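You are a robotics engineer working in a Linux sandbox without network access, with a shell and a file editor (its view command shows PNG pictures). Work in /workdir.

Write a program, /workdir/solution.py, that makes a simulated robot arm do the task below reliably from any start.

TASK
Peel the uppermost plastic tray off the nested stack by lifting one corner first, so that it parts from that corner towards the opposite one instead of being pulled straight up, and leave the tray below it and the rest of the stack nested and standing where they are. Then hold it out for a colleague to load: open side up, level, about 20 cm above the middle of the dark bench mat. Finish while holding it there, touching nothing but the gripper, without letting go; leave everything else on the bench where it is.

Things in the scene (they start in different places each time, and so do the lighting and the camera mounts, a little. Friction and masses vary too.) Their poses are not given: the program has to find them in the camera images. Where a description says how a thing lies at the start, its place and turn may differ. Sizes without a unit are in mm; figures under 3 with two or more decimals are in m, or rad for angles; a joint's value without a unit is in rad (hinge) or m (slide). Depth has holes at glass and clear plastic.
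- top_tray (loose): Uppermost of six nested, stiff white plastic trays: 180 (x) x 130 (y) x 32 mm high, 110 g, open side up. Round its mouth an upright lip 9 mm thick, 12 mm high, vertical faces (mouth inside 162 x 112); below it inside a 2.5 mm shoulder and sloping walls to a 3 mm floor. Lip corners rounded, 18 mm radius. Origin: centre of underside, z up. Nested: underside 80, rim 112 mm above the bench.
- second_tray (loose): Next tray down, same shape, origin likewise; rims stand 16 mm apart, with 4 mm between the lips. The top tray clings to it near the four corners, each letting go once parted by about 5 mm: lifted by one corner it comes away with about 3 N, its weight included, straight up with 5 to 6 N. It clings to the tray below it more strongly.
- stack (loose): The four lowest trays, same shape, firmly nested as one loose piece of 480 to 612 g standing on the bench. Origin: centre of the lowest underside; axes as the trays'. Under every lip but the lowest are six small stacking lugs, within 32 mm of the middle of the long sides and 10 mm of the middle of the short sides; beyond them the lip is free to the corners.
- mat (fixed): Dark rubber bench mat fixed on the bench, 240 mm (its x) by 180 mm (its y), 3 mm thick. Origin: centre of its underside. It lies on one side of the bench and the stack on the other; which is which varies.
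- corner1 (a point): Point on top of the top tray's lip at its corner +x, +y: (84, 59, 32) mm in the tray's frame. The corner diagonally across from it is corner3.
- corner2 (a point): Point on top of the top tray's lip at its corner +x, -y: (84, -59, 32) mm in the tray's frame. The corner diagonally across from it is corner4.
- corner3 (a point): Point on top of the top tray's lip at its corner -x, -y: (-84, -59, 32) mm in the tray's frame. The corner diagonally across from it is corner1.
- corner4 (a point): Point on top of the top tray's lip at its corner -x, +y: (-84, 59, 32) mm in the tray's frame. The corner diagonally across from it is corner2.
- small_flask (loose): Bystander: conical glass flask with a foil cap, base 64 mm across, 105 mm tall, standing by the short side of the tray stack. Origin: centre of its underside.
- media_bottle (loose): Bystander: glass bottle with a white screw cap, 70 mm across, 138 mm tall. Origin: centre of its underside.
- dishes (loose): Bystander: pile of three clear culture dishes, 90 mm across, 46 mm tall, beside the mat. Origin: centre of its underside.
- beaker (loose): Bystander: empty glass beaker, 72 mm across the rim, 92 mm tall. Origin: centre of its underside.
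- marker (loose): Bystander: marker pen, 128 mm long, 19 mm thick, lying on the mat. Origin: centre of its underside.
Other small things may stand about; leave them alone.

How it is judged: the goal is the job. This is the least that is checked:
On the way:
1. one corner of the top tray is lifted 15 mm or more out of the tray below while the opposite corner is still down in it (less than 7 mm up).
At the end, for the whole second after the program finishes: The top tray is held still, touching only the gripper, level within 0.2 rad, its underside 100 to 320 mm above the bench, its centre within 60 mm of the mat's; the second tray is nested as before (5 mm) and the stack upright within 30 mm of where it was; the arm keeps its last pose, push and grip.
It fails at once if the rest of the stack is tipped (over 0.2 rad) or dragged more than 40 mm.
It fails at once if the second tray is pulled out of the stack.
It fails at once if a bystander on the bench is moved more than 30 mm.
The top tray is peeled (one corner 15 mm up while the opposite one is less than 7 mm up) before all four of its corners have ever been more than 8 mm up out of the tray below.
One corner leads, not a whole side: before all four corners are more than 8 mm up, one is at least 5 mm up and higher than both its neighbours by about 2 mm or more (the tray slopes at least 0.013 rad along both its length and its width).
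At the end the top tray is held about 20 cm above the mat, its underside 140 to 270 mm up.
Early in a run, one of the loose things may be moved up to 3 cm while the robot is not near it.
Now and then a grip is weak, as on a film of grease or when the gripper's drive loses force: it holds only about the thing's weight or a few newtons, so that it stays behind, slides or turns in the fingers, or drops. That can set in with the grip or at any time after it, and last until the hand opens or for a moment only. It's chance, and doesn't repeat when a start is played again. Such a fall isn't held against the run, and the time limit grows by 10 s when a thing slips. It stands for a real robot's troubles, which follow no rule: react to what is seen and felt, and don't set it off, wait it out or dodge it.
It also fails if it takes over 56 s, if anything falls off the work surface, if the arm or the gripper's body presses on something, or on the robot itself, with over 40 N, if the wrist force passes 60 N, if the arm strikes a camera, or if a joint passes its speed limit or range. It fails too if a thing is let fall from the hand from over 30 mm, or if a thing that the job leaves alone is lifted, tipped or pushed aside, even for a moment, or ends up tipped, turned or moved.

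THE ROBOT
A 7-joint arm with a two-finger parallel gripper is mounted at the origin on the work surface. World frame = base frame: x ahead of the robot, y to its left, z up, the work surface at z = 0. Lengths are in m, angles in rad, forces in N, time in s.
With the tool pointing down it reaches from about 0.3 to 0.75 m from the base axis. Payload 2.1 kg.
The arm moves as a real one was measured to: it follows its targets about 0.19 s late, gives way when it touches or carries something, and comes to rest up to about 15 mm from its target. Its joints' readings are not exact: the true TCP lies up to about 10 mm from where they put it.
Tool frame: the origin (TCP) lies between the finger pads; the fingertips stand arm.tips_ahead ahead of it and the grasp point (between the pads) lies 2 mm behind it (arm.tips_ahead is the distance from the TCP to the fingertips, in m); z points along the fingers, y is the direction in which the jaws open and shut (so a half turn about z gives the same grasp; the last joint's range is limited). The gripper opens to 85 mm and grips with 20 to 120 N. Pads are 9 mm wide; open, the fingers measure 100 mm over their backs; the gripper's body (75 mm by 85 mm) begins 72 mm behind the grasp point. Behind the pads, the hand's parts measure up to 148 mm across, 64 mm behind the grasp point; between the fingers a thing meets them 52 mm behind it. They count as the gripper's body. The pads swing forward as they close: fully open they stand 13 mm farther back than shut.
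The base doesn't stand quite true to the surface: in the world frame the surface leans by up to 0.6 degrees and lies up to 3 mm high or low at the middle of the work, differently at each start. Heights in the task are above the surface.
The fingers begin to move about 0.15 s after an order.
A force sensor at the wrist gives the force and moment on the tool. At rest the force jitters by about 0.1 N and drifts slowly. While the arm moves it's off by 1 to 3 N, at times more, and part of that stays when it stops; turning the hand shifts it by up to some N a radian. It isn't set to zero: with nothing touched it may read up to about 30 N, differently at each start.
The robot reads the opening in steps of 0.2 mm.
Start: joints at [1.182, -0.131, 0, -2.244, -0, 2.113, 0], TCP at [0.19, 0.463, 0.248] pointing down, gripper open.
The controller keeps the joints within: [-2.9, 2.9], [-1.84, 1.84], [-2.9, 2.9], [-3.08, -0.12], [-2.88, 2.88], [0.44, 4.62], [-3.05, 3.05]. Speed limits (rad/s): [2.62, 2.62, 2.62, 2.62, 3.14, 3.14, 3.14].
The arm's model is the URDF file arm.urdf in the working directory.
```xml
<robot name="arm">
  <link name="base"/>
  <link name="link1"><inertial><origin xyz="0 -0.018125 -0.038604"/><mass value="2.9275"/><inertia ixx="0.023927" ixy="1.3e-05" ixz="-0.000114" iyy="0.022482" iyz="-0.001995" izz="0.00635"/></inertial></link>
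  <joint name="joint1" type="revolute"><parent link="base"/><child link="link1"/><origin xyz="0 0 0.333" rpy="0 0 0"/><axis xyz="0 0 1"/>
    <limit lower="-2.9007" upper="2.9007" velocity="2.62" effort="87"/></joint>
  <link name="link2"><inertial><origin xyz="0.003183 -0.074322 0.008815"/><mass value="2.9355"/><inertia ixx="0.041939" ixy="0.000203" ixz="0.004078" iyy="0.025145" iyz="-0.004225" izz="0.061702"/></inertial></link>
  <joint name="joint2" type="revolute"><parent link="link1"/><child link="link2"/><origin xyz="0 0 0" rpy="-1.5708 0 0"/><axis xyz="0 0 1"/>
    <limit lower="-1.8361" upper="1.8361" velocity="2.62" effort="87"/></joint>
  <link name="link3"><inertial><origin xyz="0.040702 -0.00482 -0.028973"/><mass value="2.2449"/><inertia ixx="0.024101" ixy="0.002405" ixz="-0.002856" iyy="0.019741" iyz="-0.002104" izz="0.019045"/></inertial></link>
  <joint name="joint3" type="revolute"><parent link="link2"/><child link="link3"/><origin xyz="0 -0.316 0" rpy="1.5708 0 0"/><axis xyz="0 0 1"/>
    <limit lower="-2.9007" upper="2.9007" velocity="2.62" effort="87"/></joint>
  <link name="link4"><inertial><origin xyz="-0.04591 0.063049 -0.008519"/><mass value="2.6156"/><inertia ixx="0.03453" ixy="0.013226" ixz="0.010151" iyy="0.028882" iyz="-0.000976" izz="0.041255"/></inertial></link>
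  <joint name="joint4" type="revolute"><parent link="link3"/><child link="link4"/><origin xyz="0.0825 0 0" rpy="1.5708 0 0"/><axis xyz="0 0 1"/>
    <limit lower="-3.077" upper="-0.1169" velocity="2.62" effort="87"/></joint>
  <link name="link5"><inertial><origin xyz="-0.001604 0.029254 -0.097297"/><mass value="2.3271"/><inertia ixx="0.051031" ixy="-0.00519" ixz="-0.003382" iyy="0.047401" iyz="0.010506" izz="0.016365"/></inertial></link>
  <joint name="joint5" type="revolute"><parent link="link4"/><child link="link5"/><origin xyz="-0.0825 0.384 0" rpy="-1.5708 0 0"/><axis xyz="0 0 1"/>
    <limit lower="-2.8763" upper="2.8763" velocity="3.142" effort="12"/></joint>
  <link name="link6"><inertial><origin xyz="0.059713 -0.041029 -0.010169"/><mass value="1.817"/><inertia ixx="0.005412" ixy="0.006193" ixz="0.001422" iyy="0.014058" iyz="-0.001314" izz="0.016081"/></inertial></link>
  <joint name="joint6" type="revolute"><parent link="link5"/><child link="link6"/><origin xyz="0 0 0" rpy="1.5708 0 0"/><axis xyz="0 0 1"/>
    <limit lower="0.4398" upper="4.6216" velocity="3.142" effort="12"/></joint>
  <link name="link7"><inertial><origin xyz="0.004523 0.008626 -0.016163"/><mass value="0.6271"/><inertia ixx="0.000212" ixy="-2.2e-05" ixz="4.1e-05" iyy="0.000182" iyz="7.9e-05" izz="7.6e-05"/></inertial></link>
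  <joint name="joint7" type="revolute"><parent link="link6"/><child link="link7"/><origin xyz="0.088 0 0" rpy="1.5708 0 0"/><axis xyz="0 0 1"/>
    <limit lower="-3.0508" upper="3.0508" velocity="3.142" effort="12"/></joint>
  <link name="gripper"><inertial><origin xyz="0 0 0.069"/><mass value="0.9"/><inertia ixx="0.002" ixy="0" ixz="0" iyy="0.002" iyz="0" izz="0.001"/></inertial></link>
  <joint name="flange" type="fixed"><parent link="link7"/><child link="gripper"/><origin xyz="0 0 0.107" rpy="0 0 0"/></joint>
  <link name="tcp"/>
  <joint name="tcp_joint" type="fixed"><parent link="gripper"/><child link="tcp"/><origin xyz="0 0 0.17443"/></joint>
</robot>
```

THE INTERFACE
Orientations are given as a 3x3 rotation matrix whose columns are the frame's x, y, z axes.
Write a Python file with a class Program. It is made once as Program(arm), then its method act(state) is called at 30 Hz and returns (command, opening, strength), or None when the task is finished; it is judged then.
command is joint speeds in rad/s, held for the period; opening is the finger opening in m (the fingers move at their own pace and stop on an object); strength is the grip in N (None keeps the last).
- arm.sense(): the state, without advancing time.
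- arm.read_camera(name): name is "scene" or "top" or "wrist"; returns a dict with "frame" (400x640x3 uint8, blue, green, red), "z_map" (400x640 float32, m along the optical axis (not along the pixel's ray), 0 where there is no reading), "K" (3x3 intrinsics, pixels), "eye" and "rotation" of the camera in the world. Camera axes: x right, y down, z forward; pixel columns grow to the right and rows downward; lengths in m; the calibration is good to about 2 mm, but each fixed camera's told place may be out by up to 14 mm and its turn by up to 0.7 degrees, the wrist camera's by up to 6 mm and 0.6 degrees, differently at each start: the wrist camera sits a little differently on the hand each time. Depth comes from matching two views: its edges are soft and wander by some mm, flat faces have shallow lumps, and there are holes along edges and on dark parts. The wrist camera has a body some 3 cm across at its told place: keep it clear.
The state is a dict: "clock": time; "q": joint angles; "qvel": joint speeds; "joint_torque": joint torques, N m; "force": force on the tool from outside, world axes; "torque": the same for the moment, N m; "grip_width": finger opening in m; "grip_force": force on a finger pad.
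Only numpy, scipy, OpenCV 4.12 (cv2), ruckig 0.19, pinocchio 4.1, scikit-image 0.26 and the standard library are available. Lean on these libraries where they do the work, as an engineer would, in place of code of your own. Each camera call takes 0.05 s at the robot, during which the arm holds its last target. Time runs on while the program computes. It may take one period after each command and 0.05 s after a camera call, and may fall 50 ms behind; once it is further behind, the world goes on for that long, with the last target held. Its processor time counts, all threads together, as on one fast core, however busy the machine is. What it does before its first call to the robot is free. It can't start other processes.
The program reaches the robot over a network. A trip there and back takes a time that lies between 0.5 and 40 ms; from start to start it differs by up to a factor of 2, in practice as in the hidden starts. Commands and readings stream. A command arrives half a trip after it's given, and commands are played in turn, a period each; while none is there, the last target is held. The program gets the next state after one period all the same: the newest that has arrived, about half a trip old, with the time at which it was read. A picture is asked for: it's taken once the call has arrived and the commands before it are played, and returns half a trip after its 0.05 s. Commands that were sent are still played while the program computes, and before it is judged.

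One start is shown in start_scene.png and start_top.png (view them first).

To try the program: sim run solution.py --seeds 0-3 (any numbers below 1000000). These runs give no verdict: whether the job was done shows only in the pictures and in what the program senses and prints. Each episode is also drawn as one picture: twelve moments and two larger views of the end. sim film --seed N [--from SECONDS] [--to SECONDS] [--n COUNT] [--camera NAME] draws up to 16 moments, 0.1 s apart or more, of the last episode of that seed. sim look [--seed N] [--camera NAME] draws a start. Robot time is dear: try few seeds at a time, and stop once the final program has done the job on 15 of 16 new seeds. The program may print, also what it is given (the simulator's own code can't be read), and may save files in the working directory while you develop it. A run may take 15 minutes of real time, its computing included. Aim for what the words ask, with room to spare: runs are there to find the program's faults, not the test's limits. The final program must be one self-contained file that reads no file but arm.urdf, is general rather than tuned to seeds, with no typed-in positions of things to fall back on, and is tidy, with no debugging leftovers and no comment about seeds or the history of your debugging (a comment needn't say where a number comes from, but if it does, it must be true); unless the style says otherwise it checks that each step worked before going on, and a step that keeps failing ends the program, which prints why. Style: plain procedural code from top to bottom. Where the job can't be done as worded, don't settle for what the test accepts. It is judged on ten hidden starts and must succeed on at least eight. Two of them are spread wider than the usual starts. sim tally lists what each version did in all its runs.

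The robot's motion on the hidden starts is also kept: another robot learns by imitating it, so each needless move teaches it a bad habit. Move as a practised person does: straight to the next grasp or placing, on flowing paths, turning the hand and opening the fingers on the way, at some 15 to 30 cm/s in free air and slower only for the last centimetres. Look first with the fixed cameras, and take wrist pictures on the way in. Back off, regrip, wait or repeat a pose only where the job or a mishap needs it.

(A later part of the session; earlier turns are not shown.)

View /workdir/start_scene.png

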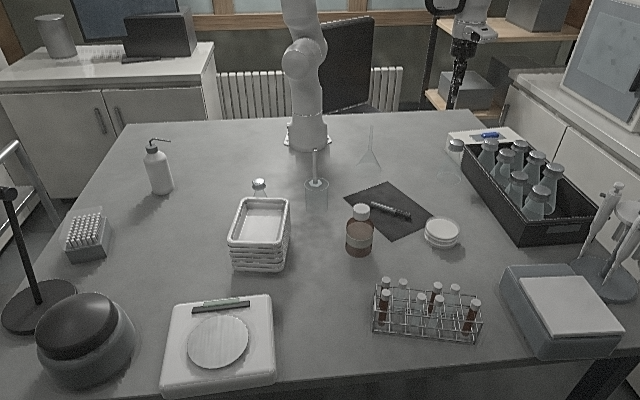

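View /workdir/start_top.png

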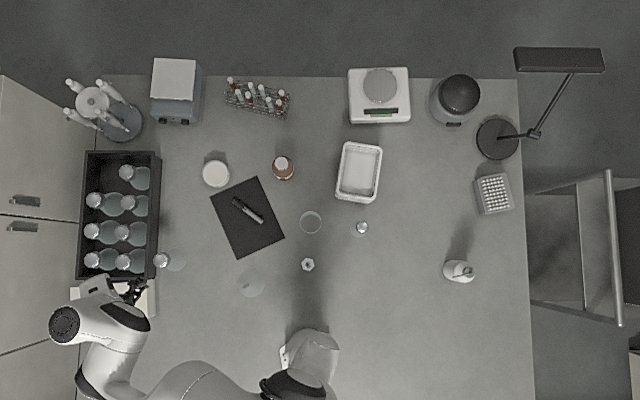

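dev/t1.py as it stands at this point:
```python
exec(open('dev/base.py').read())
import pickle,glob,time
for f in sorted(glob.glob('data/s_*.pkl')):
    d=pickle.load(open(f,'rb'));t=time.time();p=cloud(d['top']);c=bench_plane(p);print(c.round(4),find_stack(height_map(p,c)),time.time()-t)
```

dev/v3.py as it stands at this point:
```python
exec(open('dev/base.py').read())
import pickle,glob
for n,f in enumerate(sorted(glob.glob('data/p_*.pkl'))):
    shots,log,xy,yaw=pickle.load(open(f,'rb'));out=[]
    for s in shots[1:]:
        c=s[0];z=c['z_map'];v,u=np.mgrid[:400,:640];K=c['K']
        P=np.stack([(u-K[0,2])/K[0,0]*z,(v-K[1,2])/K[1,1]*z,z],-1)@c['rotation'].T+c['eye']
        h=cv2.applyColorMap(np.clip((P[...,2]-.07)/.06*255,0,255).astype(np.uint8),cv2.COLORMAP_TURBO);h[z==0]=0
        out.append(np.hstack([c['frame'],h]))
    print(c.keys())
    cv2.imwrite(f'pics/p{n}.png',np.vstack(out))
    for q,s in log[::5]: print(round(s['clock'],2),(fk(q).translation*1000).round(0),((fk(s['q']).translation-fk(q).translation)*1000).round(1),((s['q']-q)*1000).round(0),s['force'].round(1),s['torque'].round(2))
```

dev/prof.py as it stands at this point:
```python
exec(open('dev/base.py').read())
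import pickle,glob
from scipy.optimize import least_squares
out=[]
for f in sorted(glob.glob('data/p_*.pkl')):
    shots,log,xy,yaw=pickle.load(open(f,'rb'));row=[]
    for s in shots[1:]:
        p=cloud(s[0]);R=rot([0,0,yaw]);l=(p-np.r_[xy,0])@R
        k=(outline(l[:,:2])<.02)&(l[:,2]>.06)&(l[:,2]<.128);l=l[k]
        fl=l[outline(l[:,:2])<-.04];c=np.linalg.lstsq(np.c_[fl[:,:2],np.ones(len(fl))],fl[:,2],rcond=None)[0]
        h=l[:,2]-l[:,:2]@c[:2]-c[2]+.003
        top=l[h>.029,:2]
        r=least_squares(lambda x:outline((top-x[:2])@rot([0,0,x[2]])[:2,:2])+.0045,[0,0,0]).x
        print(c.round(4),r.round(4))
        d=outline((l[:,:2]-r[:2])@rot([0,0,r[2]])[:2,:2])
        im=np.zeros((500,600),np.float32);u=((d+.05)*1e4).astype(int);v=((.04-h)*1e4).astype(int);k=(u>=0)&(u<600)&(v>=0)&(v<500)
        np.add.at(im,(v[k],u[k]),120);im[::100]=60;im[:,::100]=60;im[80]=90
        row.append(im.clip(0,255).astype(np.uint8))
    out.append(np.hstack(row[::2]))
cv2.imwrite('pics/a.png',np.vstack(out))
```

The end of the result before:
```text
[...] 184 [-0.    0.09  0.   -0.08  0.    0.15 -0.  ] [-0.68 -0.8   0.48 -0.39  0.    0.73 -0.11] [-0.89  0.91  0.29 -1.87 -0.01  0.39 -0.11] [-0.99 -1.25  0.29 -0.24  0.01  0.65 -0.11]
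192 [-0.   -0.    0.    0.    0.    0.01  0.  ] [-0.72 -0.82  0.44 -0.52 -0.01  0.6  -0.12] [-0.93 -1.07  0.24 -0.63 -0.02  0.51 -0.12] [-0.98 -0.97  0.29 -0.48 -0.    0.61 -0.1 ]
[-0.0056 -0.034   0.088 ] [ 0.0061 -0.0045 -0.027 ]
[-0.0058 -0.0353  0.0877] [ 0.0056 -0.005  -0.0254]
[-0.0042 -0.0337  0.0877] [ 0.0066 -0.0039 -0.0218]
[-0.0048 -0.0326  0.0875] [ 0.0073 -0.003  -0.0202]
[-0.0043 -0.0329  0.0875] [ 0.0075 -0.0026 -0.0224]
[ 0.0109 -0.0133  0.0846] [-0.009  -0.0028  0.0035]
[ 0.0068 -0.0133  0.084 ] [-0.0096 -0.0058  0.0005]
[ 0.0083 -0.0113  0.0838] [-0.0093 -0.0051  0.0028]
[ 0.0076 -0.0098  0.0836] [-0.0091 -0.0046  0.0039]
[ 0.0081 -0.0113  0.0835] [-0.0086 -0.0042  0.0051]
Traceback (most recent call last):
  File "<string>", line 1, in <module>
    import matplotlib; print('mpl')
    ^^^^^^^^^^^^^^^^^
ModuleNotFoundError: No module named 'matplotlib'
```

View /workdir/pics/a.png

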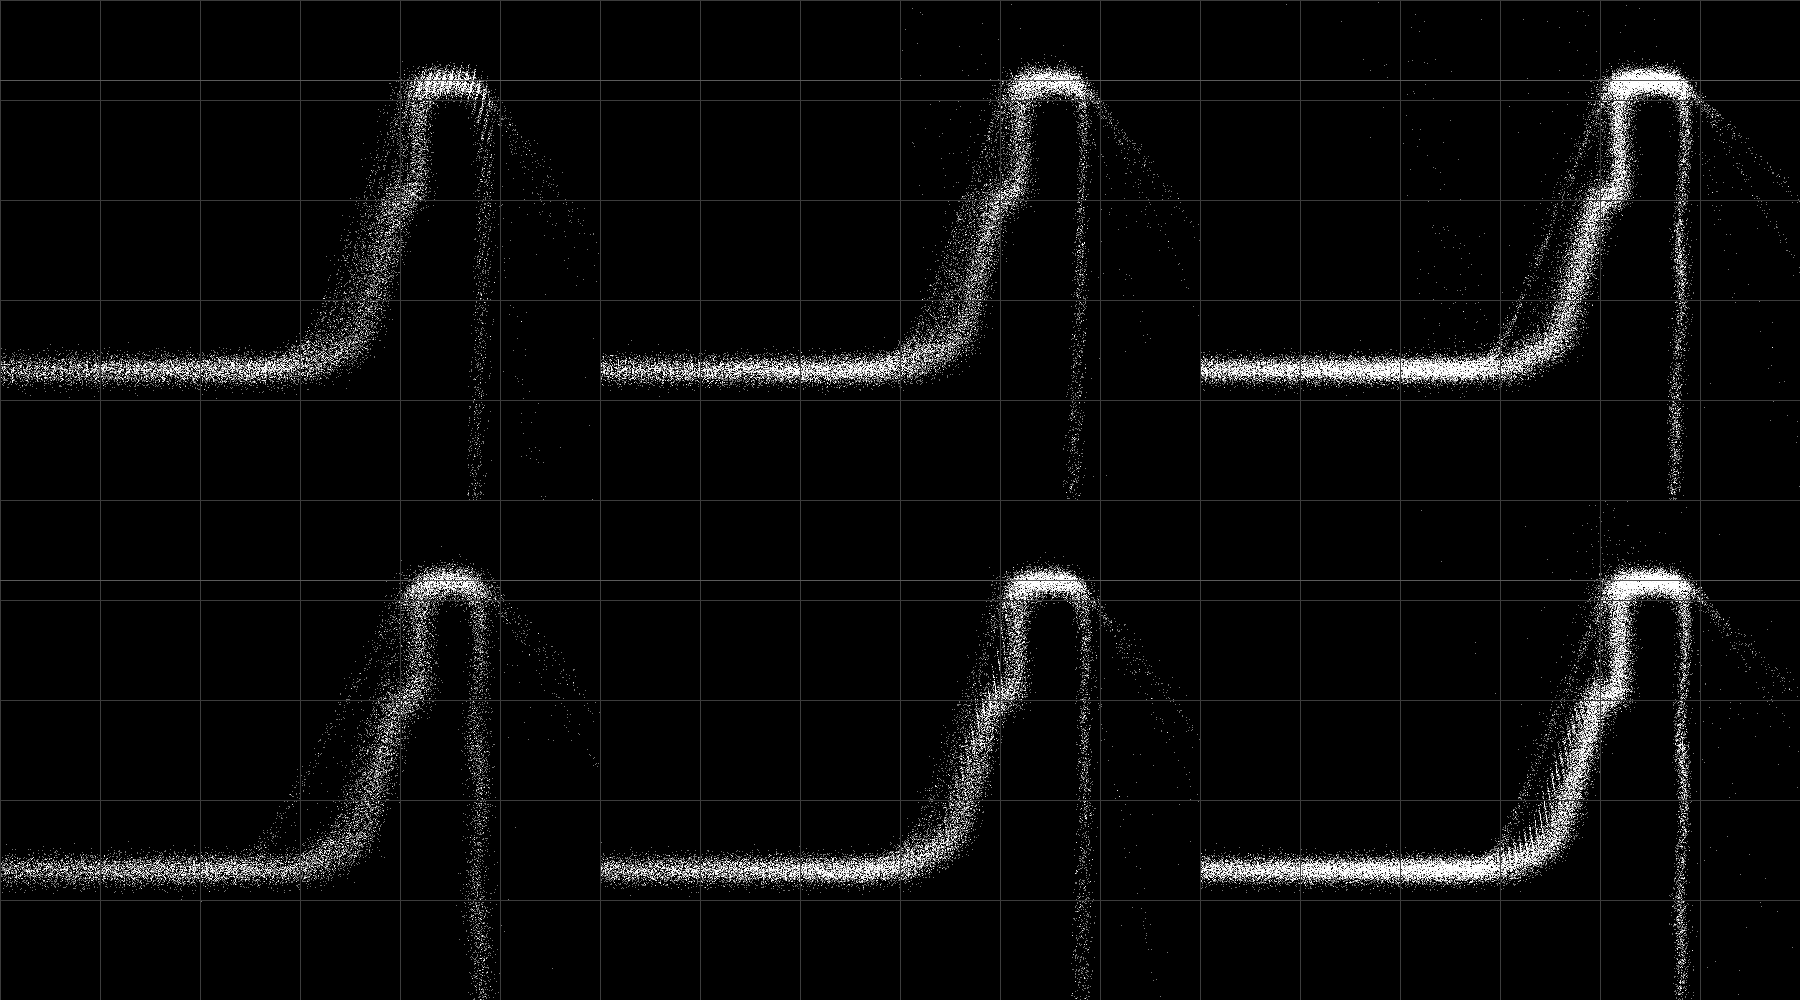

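```bash
cd /workdir; cat > dev/tips.py <<'E'
exec(open('dev/base.py').read())
import pickle,glob
np.set_printoptions(precision=1,suppress=True,linewidth=200)
D=[pickle.load(open(f,'rb')) for f in sorted(glob.glob('data/s_*.pkl'))]
M=fk(D[0]['st']['q']).inverse()*pin.SE3(D[0]['wrist']['rotation'],D[0]['wrist']['eye'])
ims=[]
def tips(c,w,draw=False):
    p=cloud(dict(c,rotation=M.rotation,eye=M.translation));r=[]
    for s in(1,-1):
        f=p[(abs(p[:,0])<.018)&(abs(s*p[:,1]-w/2-.003)<.014)&(p[:,2]>-.025)&(p[:,2]<.028)]
        el=(f[:,0]-M.translation[0])/(f[:,2]-M.translation[2])
        e0=np.sort(el)[8]
        t=f[(el>e0+.005)&(el<e0+.03)]
        r.append(np.median(t,0))
    kn=p[(p[:,2]<-.045)&(p[:,2]>-.07)&(abs(p[:,1])<.05)&(p[:,0]<0)]
    if draw:
        im=np.zeros((600,1300),np.uint8);im[::100]=60;im[:,::100]=60
        for u,v in (((p[:,0]+.02)*1e4,(p[:,2]+.03)*1e4),((abs(p[:,1]-(r[0][1]+r[1][1])/2)+.06)*1e4,(p[:,2]+.03)*1e4)):
            k=(u>=0)&(u<1300)&(v>=0)&(v<600);im[v[k].astype(int),u[k].astype(int)]=255
        ims.append(cv2.dilate(im,np.ones((2,2))))
    return np.r_[(r[0]+r[1])/2,r[0]-r[1],np.percentile(kn[:,0],20)]*1000
R=np.array([tips(d['wrist'],.085) for d in D]);print(R,R.mean(0),R.std(0),sep='\n')
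for f in sorted(glob.glob('data/p_*.pkl')):
    for i,s in enumerate(pickle.load(open(f,'rb'))[0]): print(tips(s[0],s[1]['grip_width'],i in(0,2)))
cv2.imwrite('pics/a.png',np.vstack(ims[:2]+ims[3:]))
E
python3 dev/tips.py
```

View /workdir/pics/a.png

```text
[[ -0.7  -3.1  -3.4   0.6  91.1   0.9  -8.9]
 [  0.5  -2.2  -1.1   0.1  90.5   0.7  -7.8]
 [ -4.3  -1.4  -4.9   0.4  90.8  -0.7 -12.5]
 [ -1.4   2.4  -4.3   0.8  90.4   0.5  -9.9]
 [ -4.5  -1.4   2.4   0.3  91.3  -0.9 -13.1]
 [ -3.8  -2.7  -6.6   0.4  90.4  -0.1 -11.9]
 [ -3.6   0.3  -4.    0.8  90.7   1.5 -12.1]
 [ -8.6  -2.8  -1.5  -0.5  91.4  -0.9 -16.4]
 [ -2.2   0.6  -3.   -0.4  90.7   0.9 -10.5]
 [ -3.9  -3.6  -4.    0.5  91.5  -1.2 -11.8]
 [  0.9  -3.6  -1.1  -0.2  90.8   1.2  -7.7]
 [ -0.8   2.2  -0.1   0.6  90.   -0.4  -8.8]]
[ -2.7  -1.3  -2.6   0.3  90.8   0.1 -10.9]
[2.5 2.1 2.3 0.4 0.4 0.9 2.4]
[ -4.3  -1.3  -5.    0.5  91.1   0.5 -12.4]
[ -4.7  -1.4   3.7   0.9  41.3   3.8 -12.6]
[ -4.5  -1.    5.2   0.3  41.   -0.1 -12.5]
[ -4.4  -1.2   5.1   0.6  41.4   1.4 -12.5]
[ -4.6  -1.5   5.    0.4  41.2   1.6 -12.6]
[ -4.4  -1.2   5.5   0.7  41.6   2.1 -12.6]
[ 0.5 -2.1 -1.4  0.2 91.   1.8 -7.8]
[ 0.3 -2.4  8.4 -0.5 41.2 -0.9 -8.1]
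[ 0.1 -2.1  6.8 -0.3 41.2  1.3 -8.1]
[ 0.2 -2.2  6.8  0.1 41.6  1.4 -8.1]
[ 0.1 -2.3  7.6 -0.4 41.3  2.4 -8.1]
[ 0.2 -2.1  9.8 -0.5 41.6  1.9 -8. ]
```

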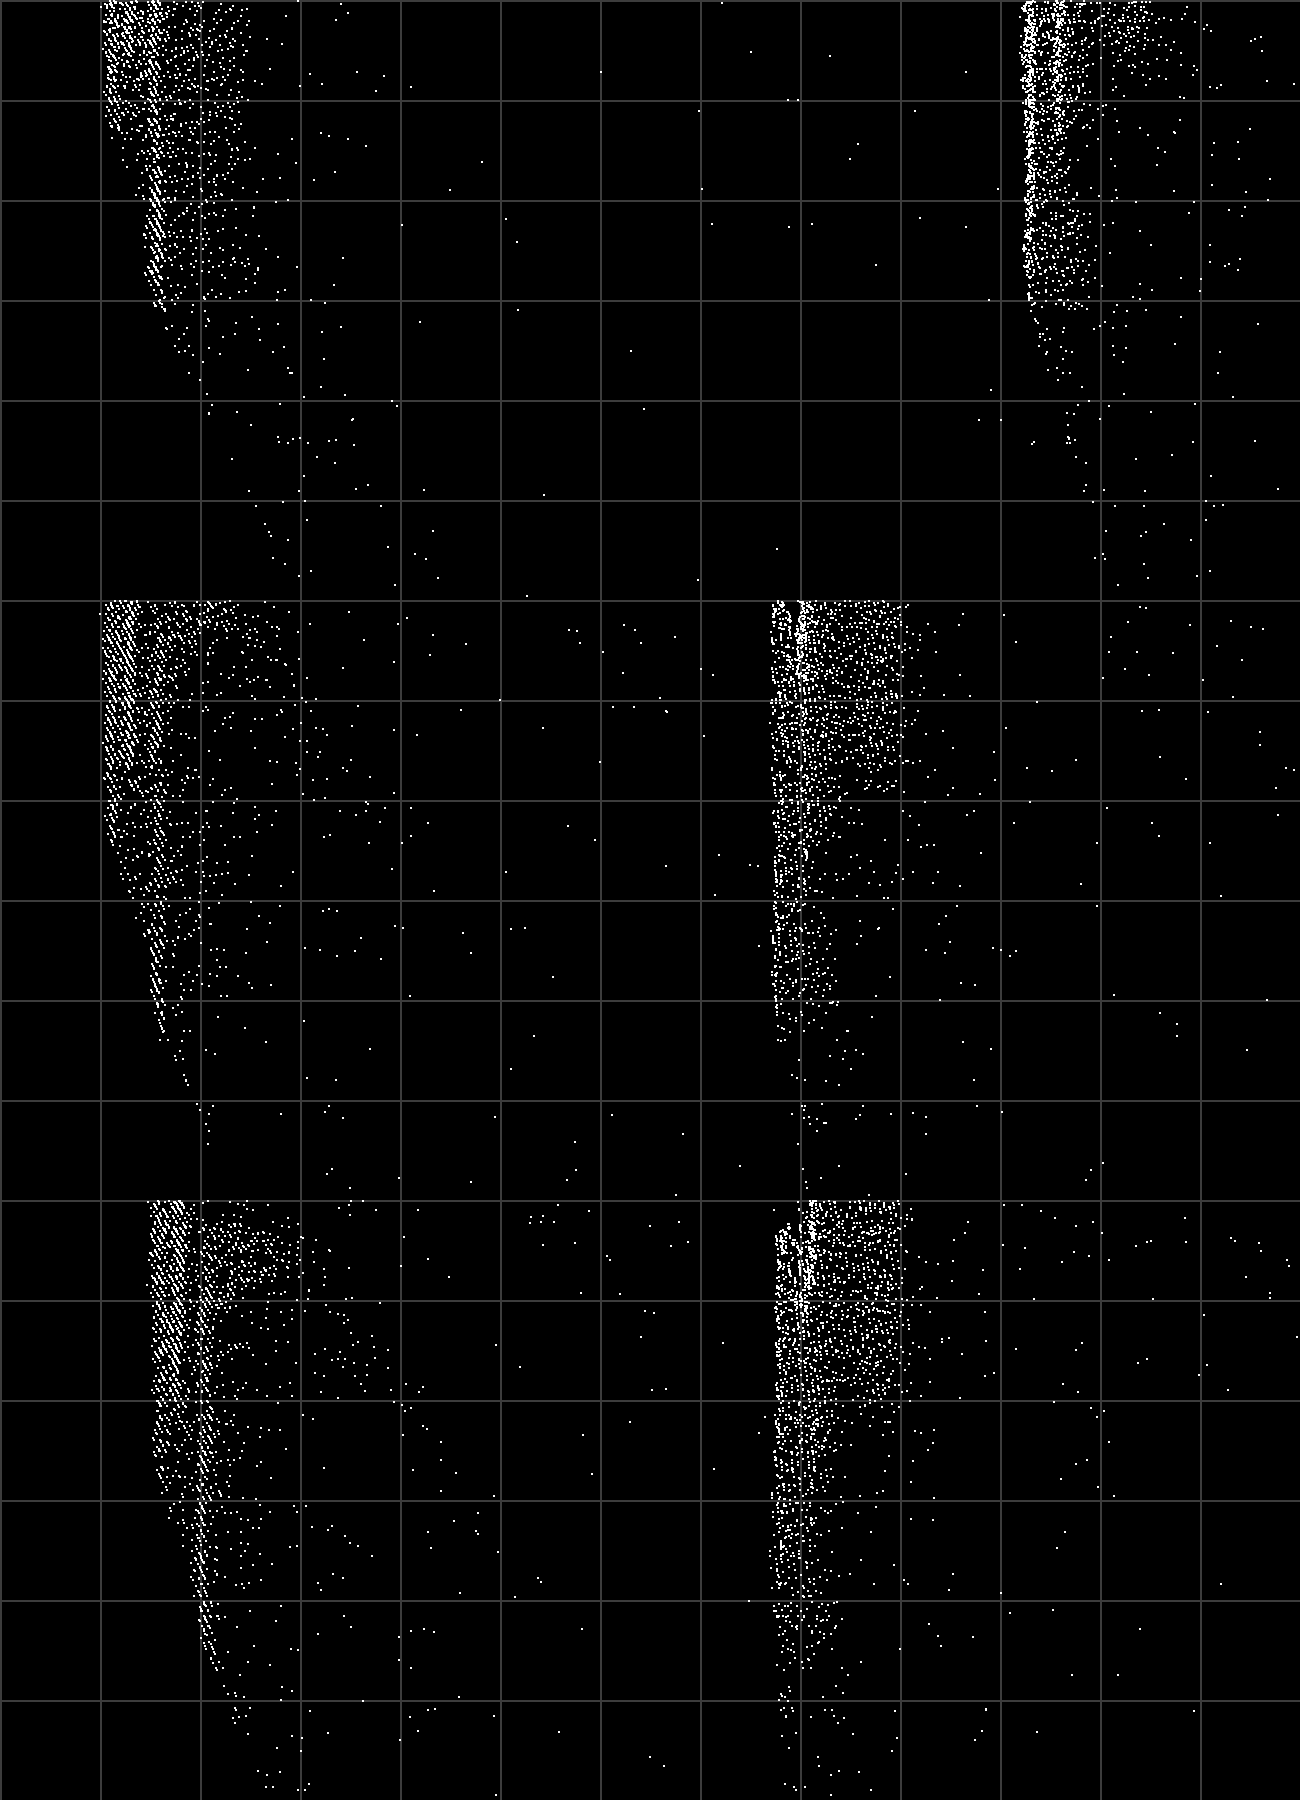

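```bash
cd /workdir; cat > solution.py <<'E'
"""Peel the top tray off a nested stack by one corner and hold it out above the mat.

A hand pose is six numbers: the TCP's x, y, z, the hand's lean from pointing straight
down (a horizontal rotation vector) and its yaw. Other frames are pinocchio SE3 objects.
"""
from itertools import product
from types import SimpleNamespace

import cv2
import numpy as np
import pinocchio as pin
import ruckig
from scipy.optimize import least_squares

cv2.setNumThreads(1)

DT = 1 / 30
UP = np.array([0.0, 0.0, 1.0])
POINTING_DOWN = np.diag([1.0, -1.0, -1.0])
MODEL = pin.buildModelFromUrdf("arm.urdf")
DATA = MODEL.createData()
TCP = MODEL.getFrameId("tcp")
FLANGE = MODEL.getFrameId("gripper")

# Rough model of how the arm follows its targets: two lags, springs and dry friction.
LAG = 0.085
JOINT_STIFFNESS = np.diag([40.0, 30, 50, 25, 35, 25, 10])
HAND_STIFFNESS = np.diag([400.0] * 3 + [15.0] * 3)
JOINT_FRICTION = np.array([0.4, 0.6, 0.0, 0.6, 0.6, 0.55, 0.35])

# The tray. PROFILE is its cross-section: (distance outside the lip's outline, height).
TRAY_HEIGHT = 0.032
ARC_CENTRE = np.array([0.072, 0.047])
ARC_RADIUS = 0.018
LIP = 0.009
NEST_PITCH = 0.016
NESTED_HEIGHT = 0.080
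PROFILE = np.array([[-70, 3], [-17.5, 3], [-11.5, 20], [-9, 20], [-9, 32], [0, 32], [0, 20]]) / 1000
MAT_SIZE = np.array([0.18, 0.24])

# Plan view of the bench within the arm's reach.
CELL = 0.005
MAP_ORIGIN = np.array([0.1, -0.7])
MAP_SHAPE = (160, 280)

OPEN_TIP_PATCH = np.array([-0.0032, 0.0, -0.0023])  # see camera_correction
OPENING = 0.032
GRIP_FORCE = 100.0
GRIP_DEPTH = 0.0095
PEEL_ANGLE = 0.15
HOLD_HEIGHT = 0.21


class Failure(Exception):
    """A step cannot be completed."""


# ---------------------------------------------------------------- geometry

def yaw_matrix(yaw):
    return pin.exp3(yaw * UP)


def hand_frame(pose):
    lean = pin.exp3(np.array([pose[3], pose[4], 0.0]))
    return pin.SE3(lean @ yaw_matrix(pose[5]) @ POINTING_DOWN, np.array(pose[:3]))


def hand_pose(frame, near_yaw):
    """Inverse of hand_frame, with the yaw unwrapped to lie near the given one."""
    lean = pin.Quaternion.FromTwoVectors(UP, -frame.rotation[:, 2]).matrix()
    x = lean.T @ frame.rotation[:, 0]
    yaw = near_yaw + wrap(bearing(x) - near_yaw)
    return np.r_[frame.translation, pin.log3(lean)[:2], yaw]


def raised(pose, height):
    return pose + [0, 0, height, 0, 0, 0]


def wrap(angle):
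    return (angle + np.pi) % (2 * np.pi) - np.pi


def bearing(point):
    return np.arctan2(point[1], point[0])


def tilt(frame):
    return np.arccos(np.clip(frame.rotation[2, 2], -1, 1))


def into(frame, points):
    return (points - frame.translation) @ frame.rotation


def forward(q):
    pin.framesForwardKinematics(MODEL, DATA, q)
    return DATA.oMf[TCP].copy()


def jacobian(q, frame):
    return pin.computeFrameJacobian(MODEL, DATA, q, frame, pin.LOCAL_WORLD_ALIGNED)


def joint_step(q, goal):
    """Newton step of the joints from q towards a TCP frame; joint 3 is left alone."""
    now = forward(q)
    error = np.r_[goal.translation - now.translation, pin.log3(goal.rotation @ now.rotation.T)]
    J = jacobian(q, TCP) * [1, 1, 0, 1, 1, 1, 1]
    return J.T @ np.linalg.solve(J @ J.T + 1e-4 * np.eye(6), error)


def outline_distance(xy):
    """Signed distance of points in the tray's plan from the outside of its lip."""
    a = np.abs(xy) - ARC_CENTRE
    return np.linalg.norm(np.maximum(a, 0), axis=-1) + np.minimum(a.max(axis=-1), 0) - ARC_RADIUS


def surface_distance(points):
    """Signed distance of points in the tray's frame from its upper surface."""
    edge = np.diff(PROFILE, axis=0)
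    u = outline_distance(points[:, :2])[:, None] - PROFILE[:-1, 0]
    v = points[:, 2:] - PROFILE[:-1, 1]
    along = np.clip((u * edge[:, 0] + v * edge[:, 1]) / (edge ** 2).sum(axis=1), 0, 1)
    distance = np.hypot(u - along * edge[:, 0], v - along * edge[:, 1])
    signed = np.copysign(distance, v * edge[:, 0] - u * edge[:, 1])
    return signed[np.arange(len(points)), distance.argmin(axis=1)]


# ---------------------------------------------------------------- seeing

def cloud(shot, camera=None, stride=1):
    """Depth picture as 3-D points, for the told camera frame unless another is given."""
    if camera is None:
        camera = told_frame(shot)
    depth = shot["z_map"][::stride, ::stride]
    v, u = np.nonzero(depth)
    pixels = np.column_stack([u * stride, v * stride, np.ones(len(u))]) * depth[v, u, None]
    return pixels @ (camera.rotation @ np.linalg.inv(shot["K"])).T + camera.translation


def told_frame(shot):
    return pin.SE3(np.array(shot["rotation"], float), np.array(shot["eye"], float))


def above_bench(points):
    """The points with z measured from the plane of the bench."""
    x, y, z = points.T
    low = points[(x > 0.15) & (x < 0.85) & (np.abs(y) < 0.6) & (np.abs(z) < 0.05)][::7]
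    basis = np.column_stack([low[:, :2], np.ones(len(low))])
    plane = np.array([0, 0, np.median(low[:, 2])])
    for tolerance in (0.02, 0.01, 0.006):
        near = np.abs(basis @ plane - low[:, 2]) < tolerance
        plane = np.linalg.lstsq(basis[near], low[near, 2], rcond=None)[0]
    return np.column_stack([x, y, z - plane[0] * x - plane[1] * y - plane[2]])


def find_stack(points, yaws):
    """Rough frame of the nested top tray, and a score up to 1, from the stack's plan view."""
    xy = points[np.abs(points[:, 2] - NESTED_HEIGHT - TRAY_HEIGHT / 2) < 0.032, :2]
    if len(xy) < 100:
        return None, 0.0
    origin = xy.min(axis=0)
    cells = np.round((xy - origin) / CELL).astype(int)
    plan = np.zeros(cells.max(axis=0) + 1, np.float32)
    plan[tuple(cells.T)] = 1
    grid = np.moveaxis(np.mgrid[-27:28, -27:28], 0, -1) * CELL
    best, best_score = None, 0.0
    for yaw in yaws:
        distance = outline_distance(grid @ yaw_matrix(yaw)[:2, :2])
        inside, around = distance < 0, (distance > 0.004) & (distance < 0.025)
        template = inside / inside.sum() - around / around.sum()
        score = cv2.filter2D(plan, -1, template.astype(np.float32), borderType=cv2.BORDER_CONSTANT)
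        if score.max() > best_score:
            centre = origin + CELL * np.array(np.unravel_index(score.argmax(), score.shape))
            best, best_score = pin.SE3(yaw_matrix(yaw), np.r_[centre, NESTED_HEIGHT]), score.max()
    return best, best_score


def find_mat(shot):
    """Centre of the dark rectangle of the mat's size on the bench, and a score up to 1."""
    xy = np.moveaxis(np.indices(MAP_SHAPE), 0, -1) * CELL + MAP_ORIGIN
    rays = into(told_frame(shot), np.dstack([xy, np.zeros(MAP_SHAPE)])) @ shot["K"].T
    pixels = (rays[..., :2] / rays[..., 2:]).astype(np.float32)
    grey = cv2.remap(cv2.cvtColor(shot["frame"], cv2.COLOR_BGR2GRAY), pixels, None, cv2.INTER_LINEAR)
    depth = cv2.remap(shot["z_map"], pixels, None, cv2.INTER_NEAREST)
    flat = (depth == 0) | (np.abs(depth - rays[..., 2]) < 0.06)
    dark = (flat & (grey < 0.5 * np.median(grey))).astype(np.float32)
    grid = np.moveaxis(np.mgrid[-36:37, -36:37], 0, -1) * CELL
    best, best_score = None, 0.0
    for yaw in np.arange(0, np.pi, np.pi / 18):
        distance = (np.abs(grid @ yaw_matrix(yaw)[:2, :2]) - MAT_SIZE / 2).max(axis=-1)
        inside, around = distance < 0, (distance > 0.004) & (distance < 0.025)
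        template = inside / inside.sum() - around / around.sum()
        score = cv2.filter2D(dark, -1, template.astype(np.float32), borderType=cv2.BORDER_REPLICATE)
        if score.max() > best_score:
            best, best_score = xy[np.unravel_index(score.argmax(), MAP_SHAPE)], score.max()
    return best, best_score


def fit_tray(points, guess):
    """Tray frame fitted to a close point cloud, and the share of its rim that is seen there."""
    local = into(guess, points)
    local = local[np.abs(local[:, 2] - TRAY_HEIGHT / 2) < 0.04]
    local = local[outline_distance(local[:, :2]) < 0.012]
    if len(local) < 200:
        return guess, 0.0
    sample = local[::len(local) // 900 + 1]

    def shift(x):
        return pin.SE3(pin.exp3(10 * x[3:]), x[:3])

    x = np.zeros(6)
    for scale in (0.004, 0.0012):
        x = least_squares(lambda x: surface_distance(into(shift(x), sample)), x,
                          loss="soft_l1" if scale > 0.002 else "cauchy", f_scale=scale, max_nfev=8, ftol=1e-3).x
    local = into(shift(x), local)
    rim = local[(np.abs(local[:, 2] - TRAY_HEIGHT) < 0.0025)]
    rim = rim[np.abs(outline_distance(rim[:, :2]) + LIP / 2) < 0.002]
    sectors, _ = np.histogram(np.arctan2(rim[:, 1], rim[:, 0]), 24, (-np.pi, np.pi))
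    return guess * shift(x), np.mean(sectors >= 3)


def camera_correction(shot, hand):
    """Error of the wrist camera's told place, in its own axes, from the open fingertips.

    OPEN_TIP_PATCH is where the last few pixel rows of the two fully open fingers lie on
    average in the tool frame when the camera is where it is said to be.
    """
    mount = hand.inverse() * told_frame(shot)
    points = cloud(shot, mount)
    points = points[(np.abs(points[:, 0]) < 0.018) & (np.abs(points[:, 2]) < 0.026)]
    patches = []
    for side in (1, -1):
        finger = points[np.abs(side * points[:, 1] - 0.0455) < 0.014]
        if len(finger) < 100:
            raise Failure("the wrist camera does not see the fingertips")
        ray = finger - mount.translation
        slope = ray[:, 0] / ray[:, 2]
        slope -= np.sort(slope)[8]
        patches.append(np.median(finger[(slope > 0.005) & (slope < 0.03)], axis=0))
    return mount.rotation.T @ (OPEN_TIP_PATCH - np.mean(patches, axis=0))


def wrist_view(robot):
    """World points seen by the wrist camera, without the hand, and the TCP frame at that time."""
    shot = robot.arm.read_camera("wrist")
    hand = told_frame(shot) * robot.told_mount.inverse()
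    points = cloud(shot, robot.mount, stride=2)
    x, y, z = np.abs(points[:, 0]), np.abs(points[:, 1]), points[:, 2]
    fingers = (x < 0.012) & (y < robot.state["grip_width"] / 2 + 0.014) & (z < 0.022)
    body = (x < 0.045) & (y < 0.08) & (z < -0.02)
    return into(hand.inverse(), points[~(fingers | body)]), hand


# ---------------------------------------------------------------- moving

def tick(robot, goal, speed, turn_speed):
    """One control period along a jerk-limited path to a hand pose; True once the path ends."""
    path = robot.path
    path.target_position = goal
    path.max_velocity = [speed] * 3 + [turn_speed] * 3
    result = robot.planner.update(path, robot.path_next)
    robot.path_next.pass_to_input(path)
    robot.pose = np.array(path.current_position)

    q = robot.q_plan
    for _ in range(2):
        q = q + joint_step(q, hand_frame(robot.pose))
    robot.sliding += 0.35 * (np.tanh((q - robot.q_plan) / DT / 0.01) - robot.sliding) \
        * np.abs(np.tanh((q - robot.q_plan) / DT / 0.01))
    robot.q_plan = q

    # Lean on the springs by as much as friction takes, and trim away the remaining error.
    J = jacobian(q, FLANGE)
    push = np.linalg.solve(JOINT_STIFFNESS + J.T @ HAND_STIFFNESS @ J, JOINT_FRICTION * robot.sliding)
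    error = joint_step(robot.state["q"], hand_frame(robot.lagged[1]))
    robot.trim = np.clip(robot.trim + 3.5 * DT * error, -0.06, 0.06)
    robot.error += 0.5 * (error - robot.error)
    target = np.clip(q + push + robot.trim + 0.5 * robot.error,
                     MODEL.lowerPositionLimit + 0.03, MODEL.upperPositionLimit - 0.03)
    command = np.clip((target - robot.q_sent) / DT, -0.75 * MODEL.velocityLimit, 0.75 * MODEL.velocityLimit)
    yield from send(robot, command)
    return result == ruckig.Result.Finished


def send(robot, command):
    """Send joint speeds for one period, and update where the lagging hand should be by now."""
    robot.q_sent = robot.q_sent + command * DT
    before = robot.state["clock"]
    yield command, robot.opening, GRIP_FORCE
    t = (robot.state["clock"] - before) / LAG
    first, second = robot.lagged - robot.pose
    robot.lagged = robot.pose + np.exp(-t) * np.array([first, second + t * first])


def glide(robot, goal, speed=0.27, turn_speed=1.2, blend=0.0):
    """Move to a hand pose; with a blend distance, hand over to the next move that far short of it."""
    while not (yield from tick(robot, goal, speed, turn_speed)):
        if np.linalg.norm(robot.pose[:3] - goal[:3]) < blend:
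            break


def settle(robot, tolerance, timeout):
    """Let the hand catch up with the end of its path; False if it does not get there."""
    for _ in range(round(timeout / DT)):
        if np.linalg.norm(forward(robot.state["q"]).translation - robot.pose[:3]) < tolerance:
            return True
        yield from tick(robot, robot.pose, 0.05, 0.3)
    return False


# ---------------------------------------------------------------- the job

def start_up(robot):
    """Start the path at the present pose and calibrate the wrist camera on the fingertips."""
    q = np.array(robot.state["q"])
    hand = forward(q)
    robot.q_plan, robot.q_sent = q, q
    robot.trim, robot.error, robot.sliding = np.zeros((3, 7))
    robot.pose = hand_pose(hand, q[0] - q[6])
    robot.lagged = np.array([robot.pose, robot.pose])
    robot.opening = OPENING
    robot.planner = ruckig.Ruckig(6, DT)
    robot.path, robot.path_next = ruckig.InputParameter(6), ruckig.OutputParameter(6)
    robot.path.current_position = robot.pose
    robot.path.max_acceleration = [0.7] * 3 + [3.0] * 3
    robot.path.max_jerk = [5.0] * 3 + [20.0] * 3
    robot.path.synchronization = ruckig.Synchronization.Phase

    shots = [robot.arm.read_camera("wrist") for _ in range(2)]
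    correction = np.mean([camera_correction(shot, hand) for shot in shots], axis=0)
    robot.told_mount = hand.inverse() * told_frame(shots[0])
    robot.mount = robot.told_mount * pin.SE3(np.eye(3), correction)


def survey(robot):
    """Rough tray frame, mat centre and the bench's point cloud, from a fixed camera."""
    for name in ("top", "scene", "top"):
        shot = robot.arm.read_camera(name)
        points = above_bench(cloud(shot))
        cells = (points[:, :2] - MAP_ORIGIN) / CELL
        points = points[((cells > 0) & (cells < MAP_SHAPE)).all(axis=1) & (points[:, 2] < 0.22)]
        tray, tray_score = find_stack(points, np.arange(0, np.pi, np.pi / 24))
        mat, mat_score = find_mat(shot)
        print("survey", tray_score, mat_score, mat, tray.translation)
        if tray_score > 0.6 and mat_score > 0.5:
            return tray, mat, points
    raise Failure("the fixed cameras do not show both the stack and the mat")


def corner_grip(robot, corner, side):
    """TCP frame, in the tray's frame, that pinches the lip across a rounded corner."""
    outward = np.r_[corner, 0] / np.sqrt(2)
    point = np.r_[corner * ARC_CENTRE, TRAY_HEIGHT - GRIP_DEPTH + robot.arm.tips_ahead]
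    axes = np.column_stack([np.cross(UP, side * outward), side * outward, -UP])
    return pin.SE3(axes, point + outward * (ARC_RADIUS - LIP / 2))


def choose_grip(robot, tray, bench):
    """The corner grip with room round the hand, an easy reach and little turning of the wrist."""
    others = bench[outline_distance(into(tray, bench)[:, :2]) > 0.02]

    def cost(grip):
        hand = tray * grip
        pose = hand_pose(hand, bearing(hand.translation))
        wrist = bearing(pose) - pose[5]
        reach = np.linalg.norm(pose[:2])
        over_tips = others[:, 2] - pose[2] + robot.arm.tips_ahead
        wanted = np.interp(over_tips, [-0.025, -0.015, 0.02, 0.06], [0, 0.06, 0.07, 0.16])
        crowding = np.max(wanted - np.linalg.norm(others[:, :2] - pose[:2], axis=1), initial=0)
        return (30 * crowding + 0.25 * abs(wrist - robot.state["q"][6]) + 10 * max(abs(wrist) - 2.4, 0)
                + 3 * reach + 20 * max(0.38 - reach, 0))

    grips = [corner_grip(robot, np.array([sx, sy]), side) for sx, sy, side in product((1, -1), repeat=3)]
    return min(grips, key=cost)


def grip_pose(tray, grip):
    hand = tray * grip
    return hand_pose(hand, bearing(hand.translation))


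def reach_corner(robot, tray, grip):
    """Bring the open fingers astride the lip, refining the tray's frame on the way in."""
    yield from glide(robot, raised(grip_pose(tray, grip), 0.13), blend=0.04)
    points, _ = wrist_view(robot)
    near = points[np.linalg.norm(points[:, :2] - tray.translation[:2], axis=1) < 0.18]
    tray, score = find_stack(near, bearing(tray.rotation[:, 0]) + np.linspace(-0.3, 0.3, 7))
    tray, seen = fit_tray(points, tray)
    print("look", score, seen, tray.translation, pin.log3(tray.rotation))
    for height, speed, blend in ((0.035, 0.2, 0.012), (0.0, 0.045, 0.016)):
        yield from glide(robot, raised(grip_pose(tray, grip), height), speed, blend=blend)
        tray, seen = fit_tray(wrist_view(robot)[0], tray)
        print("look", seen, tray.translation, pin.log3(tray.rotation))
    yield from glide(robot, grip_pose(tray, grip), 0.045)
    ok = yield from settle(robot, 0.0015, 1.0)
    print("settled", ok, robot.state["clock"])
    return tray


def pinch(robot):
    robot.opening = 0.0
    widths = []
    for _ in range(45):
        if robot.state["grip_width"] > 2 * LIP:
            yield from tick(robot, robot.pose, 0.05, 0.3)
        else:
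            yield from send(robot, np.zeros(7))
        widths.append(robot.state["grip_width"])
        if len(widths) > 8 and widths[-4] - widths[-1] < 0.0003:
            break
    print("pinch", robot.state["clock"], widths[-1], robot.state["grip_force"])


def show(robot, name, grip, tray0):
    points, hand = wrist_view(robot)
    tray, seen = fit_tray(points, hand * grip.inverse())
    s = np.sign(grip.translation[:2])
    c = np.array([[.084 * s[0] * a, .059 * s[1] * b, .032] for a, b in ((1, 1), (1, -1), (-1, 1), (-1, -1))])
    d = grip.inverse() * tray.inverse() * hand
    print(name, round(robot.state["clock"], 2), round(seen, 2), "lift", (into(tray0, into(tray.inverse(), c)) - c)[:, 2].round(4) * 1000,
          "inhand", d.translation.round(4) * 1000, pin.log3(d.rotation).round(3), "tilt", round(tilt(tray), 3), tray.translation.round(3))


def job(robot):
    start_up(robot)
    tray, mat, bench = survey(robot)
    grip = choose_grip(robot, tray, bench)
    tray = yield from reach_corner(robot, tray, grip)
    yield from pinch(robot)
    show(robot, "gripped", grip, tray)
    near = np.r_[grip.translation[:2], 0]
    pivot = tray.act(-near + (TRAY_HEIGHT - NEST_PITCH) * UP)
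    turn = pin.exp3(PEEL_ANGLE * tray.rotation @ np.cross(near, UP) / np.linalg.norm(near))
    level = robot.pose
    peeled = hand_pose(pin.SE3(turn, pivot - turn @ pivot) * hand_frame(level), level[5])
    yield from glide(robot, peeled, 0.035, 0.3)
    show(robot, "peeled", grip, tray)
    yield from glide(robot, raised(peeled, 0.04), 0.07, blend=0.012)
    show(robot, "free", grip, tray)
    yield from glide(robot, raised(level, HOLD_HEIGHT - NESTED_HEIGHT), 0.2, blend=0.03)
    held = pin.SE3(yaw_matrix(bearing(tray.rotation[:, 0]) + bearing(mat) - bearing(tray.translation)), np.r_[mat, HOLD_HEIGHT])
    yield from glide(robot, grip_pose(held, grip))
    yield from settle(robot, 0.003, 1.0)
    show(robot, "end", grip, tray)


class Program:
    def __init__(self, arm):
        self.robot = SimpleNamespace(arm=arm)
        self.steps = job(self.robot)

    def act(self, state):
        self.robot.state = state
        try:
            return next(self.steps, None)
        except Failure as reason:
            print("Stopped:", reason)
            return None
E
cat > dev/wrap.py <<'E'

import pickle as _pk
class _Arm:
    def __init__(s,a): s.a=a; s.tips_ahead=a.tips_ahead; s.shots=[]; s.t=0
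    def sense(s): return s.a.sense()
    def read_camera(s,n):
        c=s.a.read_camera(n); s.shots.append((n,s.t,c)); return c
_P=Program
class Program:
    def __init__(s,arm): s.arm=_Arm(arm); s.p=_P(s.arm); s.log=[]
    def act(s,st):
        s.arm.t=st['clock']; r=s.p.robot
        lag=getattr(r,'lagged',None)
        try: o=s.p.act(st)
        except Exception:
            import traceback; print(traceback.format_exc()); o=None
        if lag is not None: s.log.append((st,lag[1].copy(),r.pose.copy(),o))
        if o is None:
            for n in ('top','scene','wrist'): s.arm.read_camera(n)
            k=int(abs(s.arm.shots[-2][2]['eye'][1])*1e6); print('log',k)
            _pk.dump((s.log,s.arm.shots,r.mount.homogeneous,r.told_mount.homogeneous),open('/workdir/data/r_%d.pkl'%k,'wb'))
        return o
E
cat > dev/run.sh <<'E'
cd /workdir; cat solution.py dev/wrap.py > dev/logged.py; sim run dev/logged.py --seeds $1 | grep -v drawn
E
cat > dev/log.py <<'E'
import sys;sys.path.insert(0,'.')
from solution import *
import pickle
np.set_printoptions(precision=1,suppress=True,linewidth=220,floatmode='fixed')
log=pickle.load(open(f'data/r_{sys.argv[1]}.pkl','rb'))[0]
a,b,n=float(sys.argv[2]),float(sys.argv[3]),int(sys.argv[4])
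f0=log[0][0]['force'];m0=log[0][0]['torque']
for st,lag,ref,o in log[::n]:
    if a<st['clock']<b:
        p=hand_pose(forward(st['q']),lag[5])
        print('%.2f'%st['clock'],(p*1000).round().astype(int),(p-lag)*1000,'F',st['force']-f0,'M',((st['torque']-m0)*100).round().astype(int),'w %.1f %.0f'%(st['grip_width']*1000,st['grip_force']))
E
sh dev/run.sh 2-3
```

```text
seed 2: ran (12.92 s, 0.12 s of it while the program computed)
  peaks (forces smoothed over 0.04 s; joint_speed as a share of its limit): {'wrist_N': 3.39, 'joint_speed': 0.34}
  printed:
    survey 0.92787784 0.94331986 [0.43  0.325] [ 0.55507125 -0.30225371  0.08      ]
    look 0.9017473 1.0 [ 0.54043696 -0.31721569  0.08192479] [-0.0115712  -0.01388642  0.52792305]
    look 1.0 [ 0.541014   -0.31632745  0.08118443] [-0.00964535 -0.01169974  0.52700658]
    look 0.8333333333333334 [ 0.54112459 -0.31611971  0.08108009] [-0.01033704 -0.01289263  0.5277424 ]
    settled True 5.1667
    pinch 5.6667 0.003232 92.14668985514436
    gripped 5.67 0.79 lift [-0.2  0.1  0.1  0.4] inhand [ 0.5  0.8 -0.6] [ 0.004 -0.001  0.013] tilt 0.018 [ 0.542 -0.316  0.081]
    peeled 6.77 0.79 lift [28.4 18.9  7.9 -1.6] inhand [ 0.5  0.8 -0.7] [-0.003 -0.     0.019] tilt 0.148 [ 0.542 -0.313  0.095]
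    free 7.36 0.79 lift [45.8 35.7 22.5 12.4] inhand [ 0.8  0.7 -0.6] [-0.004 -0.003  0.03 ] tilt 0.165 [ 0.547 -0.314  0.111]
    end 11.39 0.79 lift [136.5 134.5 134.7 132.7] inhand [ 0.4  0.6 -0.6] [-0.003 -0.004  0.028] tilt 0.004 [0.433 0.327 0.21 ]
    log 103669
seed 3: ran (9.56 s, 0.12 s of it while the program computed)
  peaks (forces smoothed over 0.04 s; joint_speed as a share of its limit): {'wrist_N': 4.59, 'joint_speed': 0.31}
  printed:
    survey 0.9408161 0.91114897 [ 0.395 -0.205] [0.46009752 0.24669221 0.08      ]
    look 0.9023734 1.0 [0.46583334 0.25282854 0.08293933] [-0.02696467 -0.03019458  1.8091221 ]
    look 0.875 [0.46550759 0.25309056 0.08201157] [-0.02713701 -0.03241957  1.80920131]
    look 0.875 [0.46451969 0.25308597 0.08175395] [-0.02670155 -0.02958551  1.80615341]
    settled True 3.3833
    pinch 3.85 0.003232 93.52222548375721
    gripped 3.85 0.71 lift [-0.3 -0.   0.2  0.5] inhand [ 0.2  0.7 -0.5] [ 0.004 -0.     0.01 ] tilt 0.038 [0.465 0.253 0.082]
    peeled 4.93 0.79 lift [27.3 16.9  6.2 -4.2] inhand [-1.3  0.4 -2.1] [-0.017  0.001 -0.004] tilt 0.135 [0.463 0.256 0.094]
    free 5.52 0.79 lift [43.1 30.8 18.5  6.2] inhand [-1.1  0.2 -2.1] [-0.023 -0.005  0.   ] tilt 0.161 [0.462 0.258 0.107]
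    end 8.04 0.79 lift [129.9 125.8 130.2 126. ] inhand [-1.2  0.1 -1.9] [-0.025 -0.005 -0.002] tilt 0.029 [ 0.395 -0.206  0.205]
    log 114375
2 run
```

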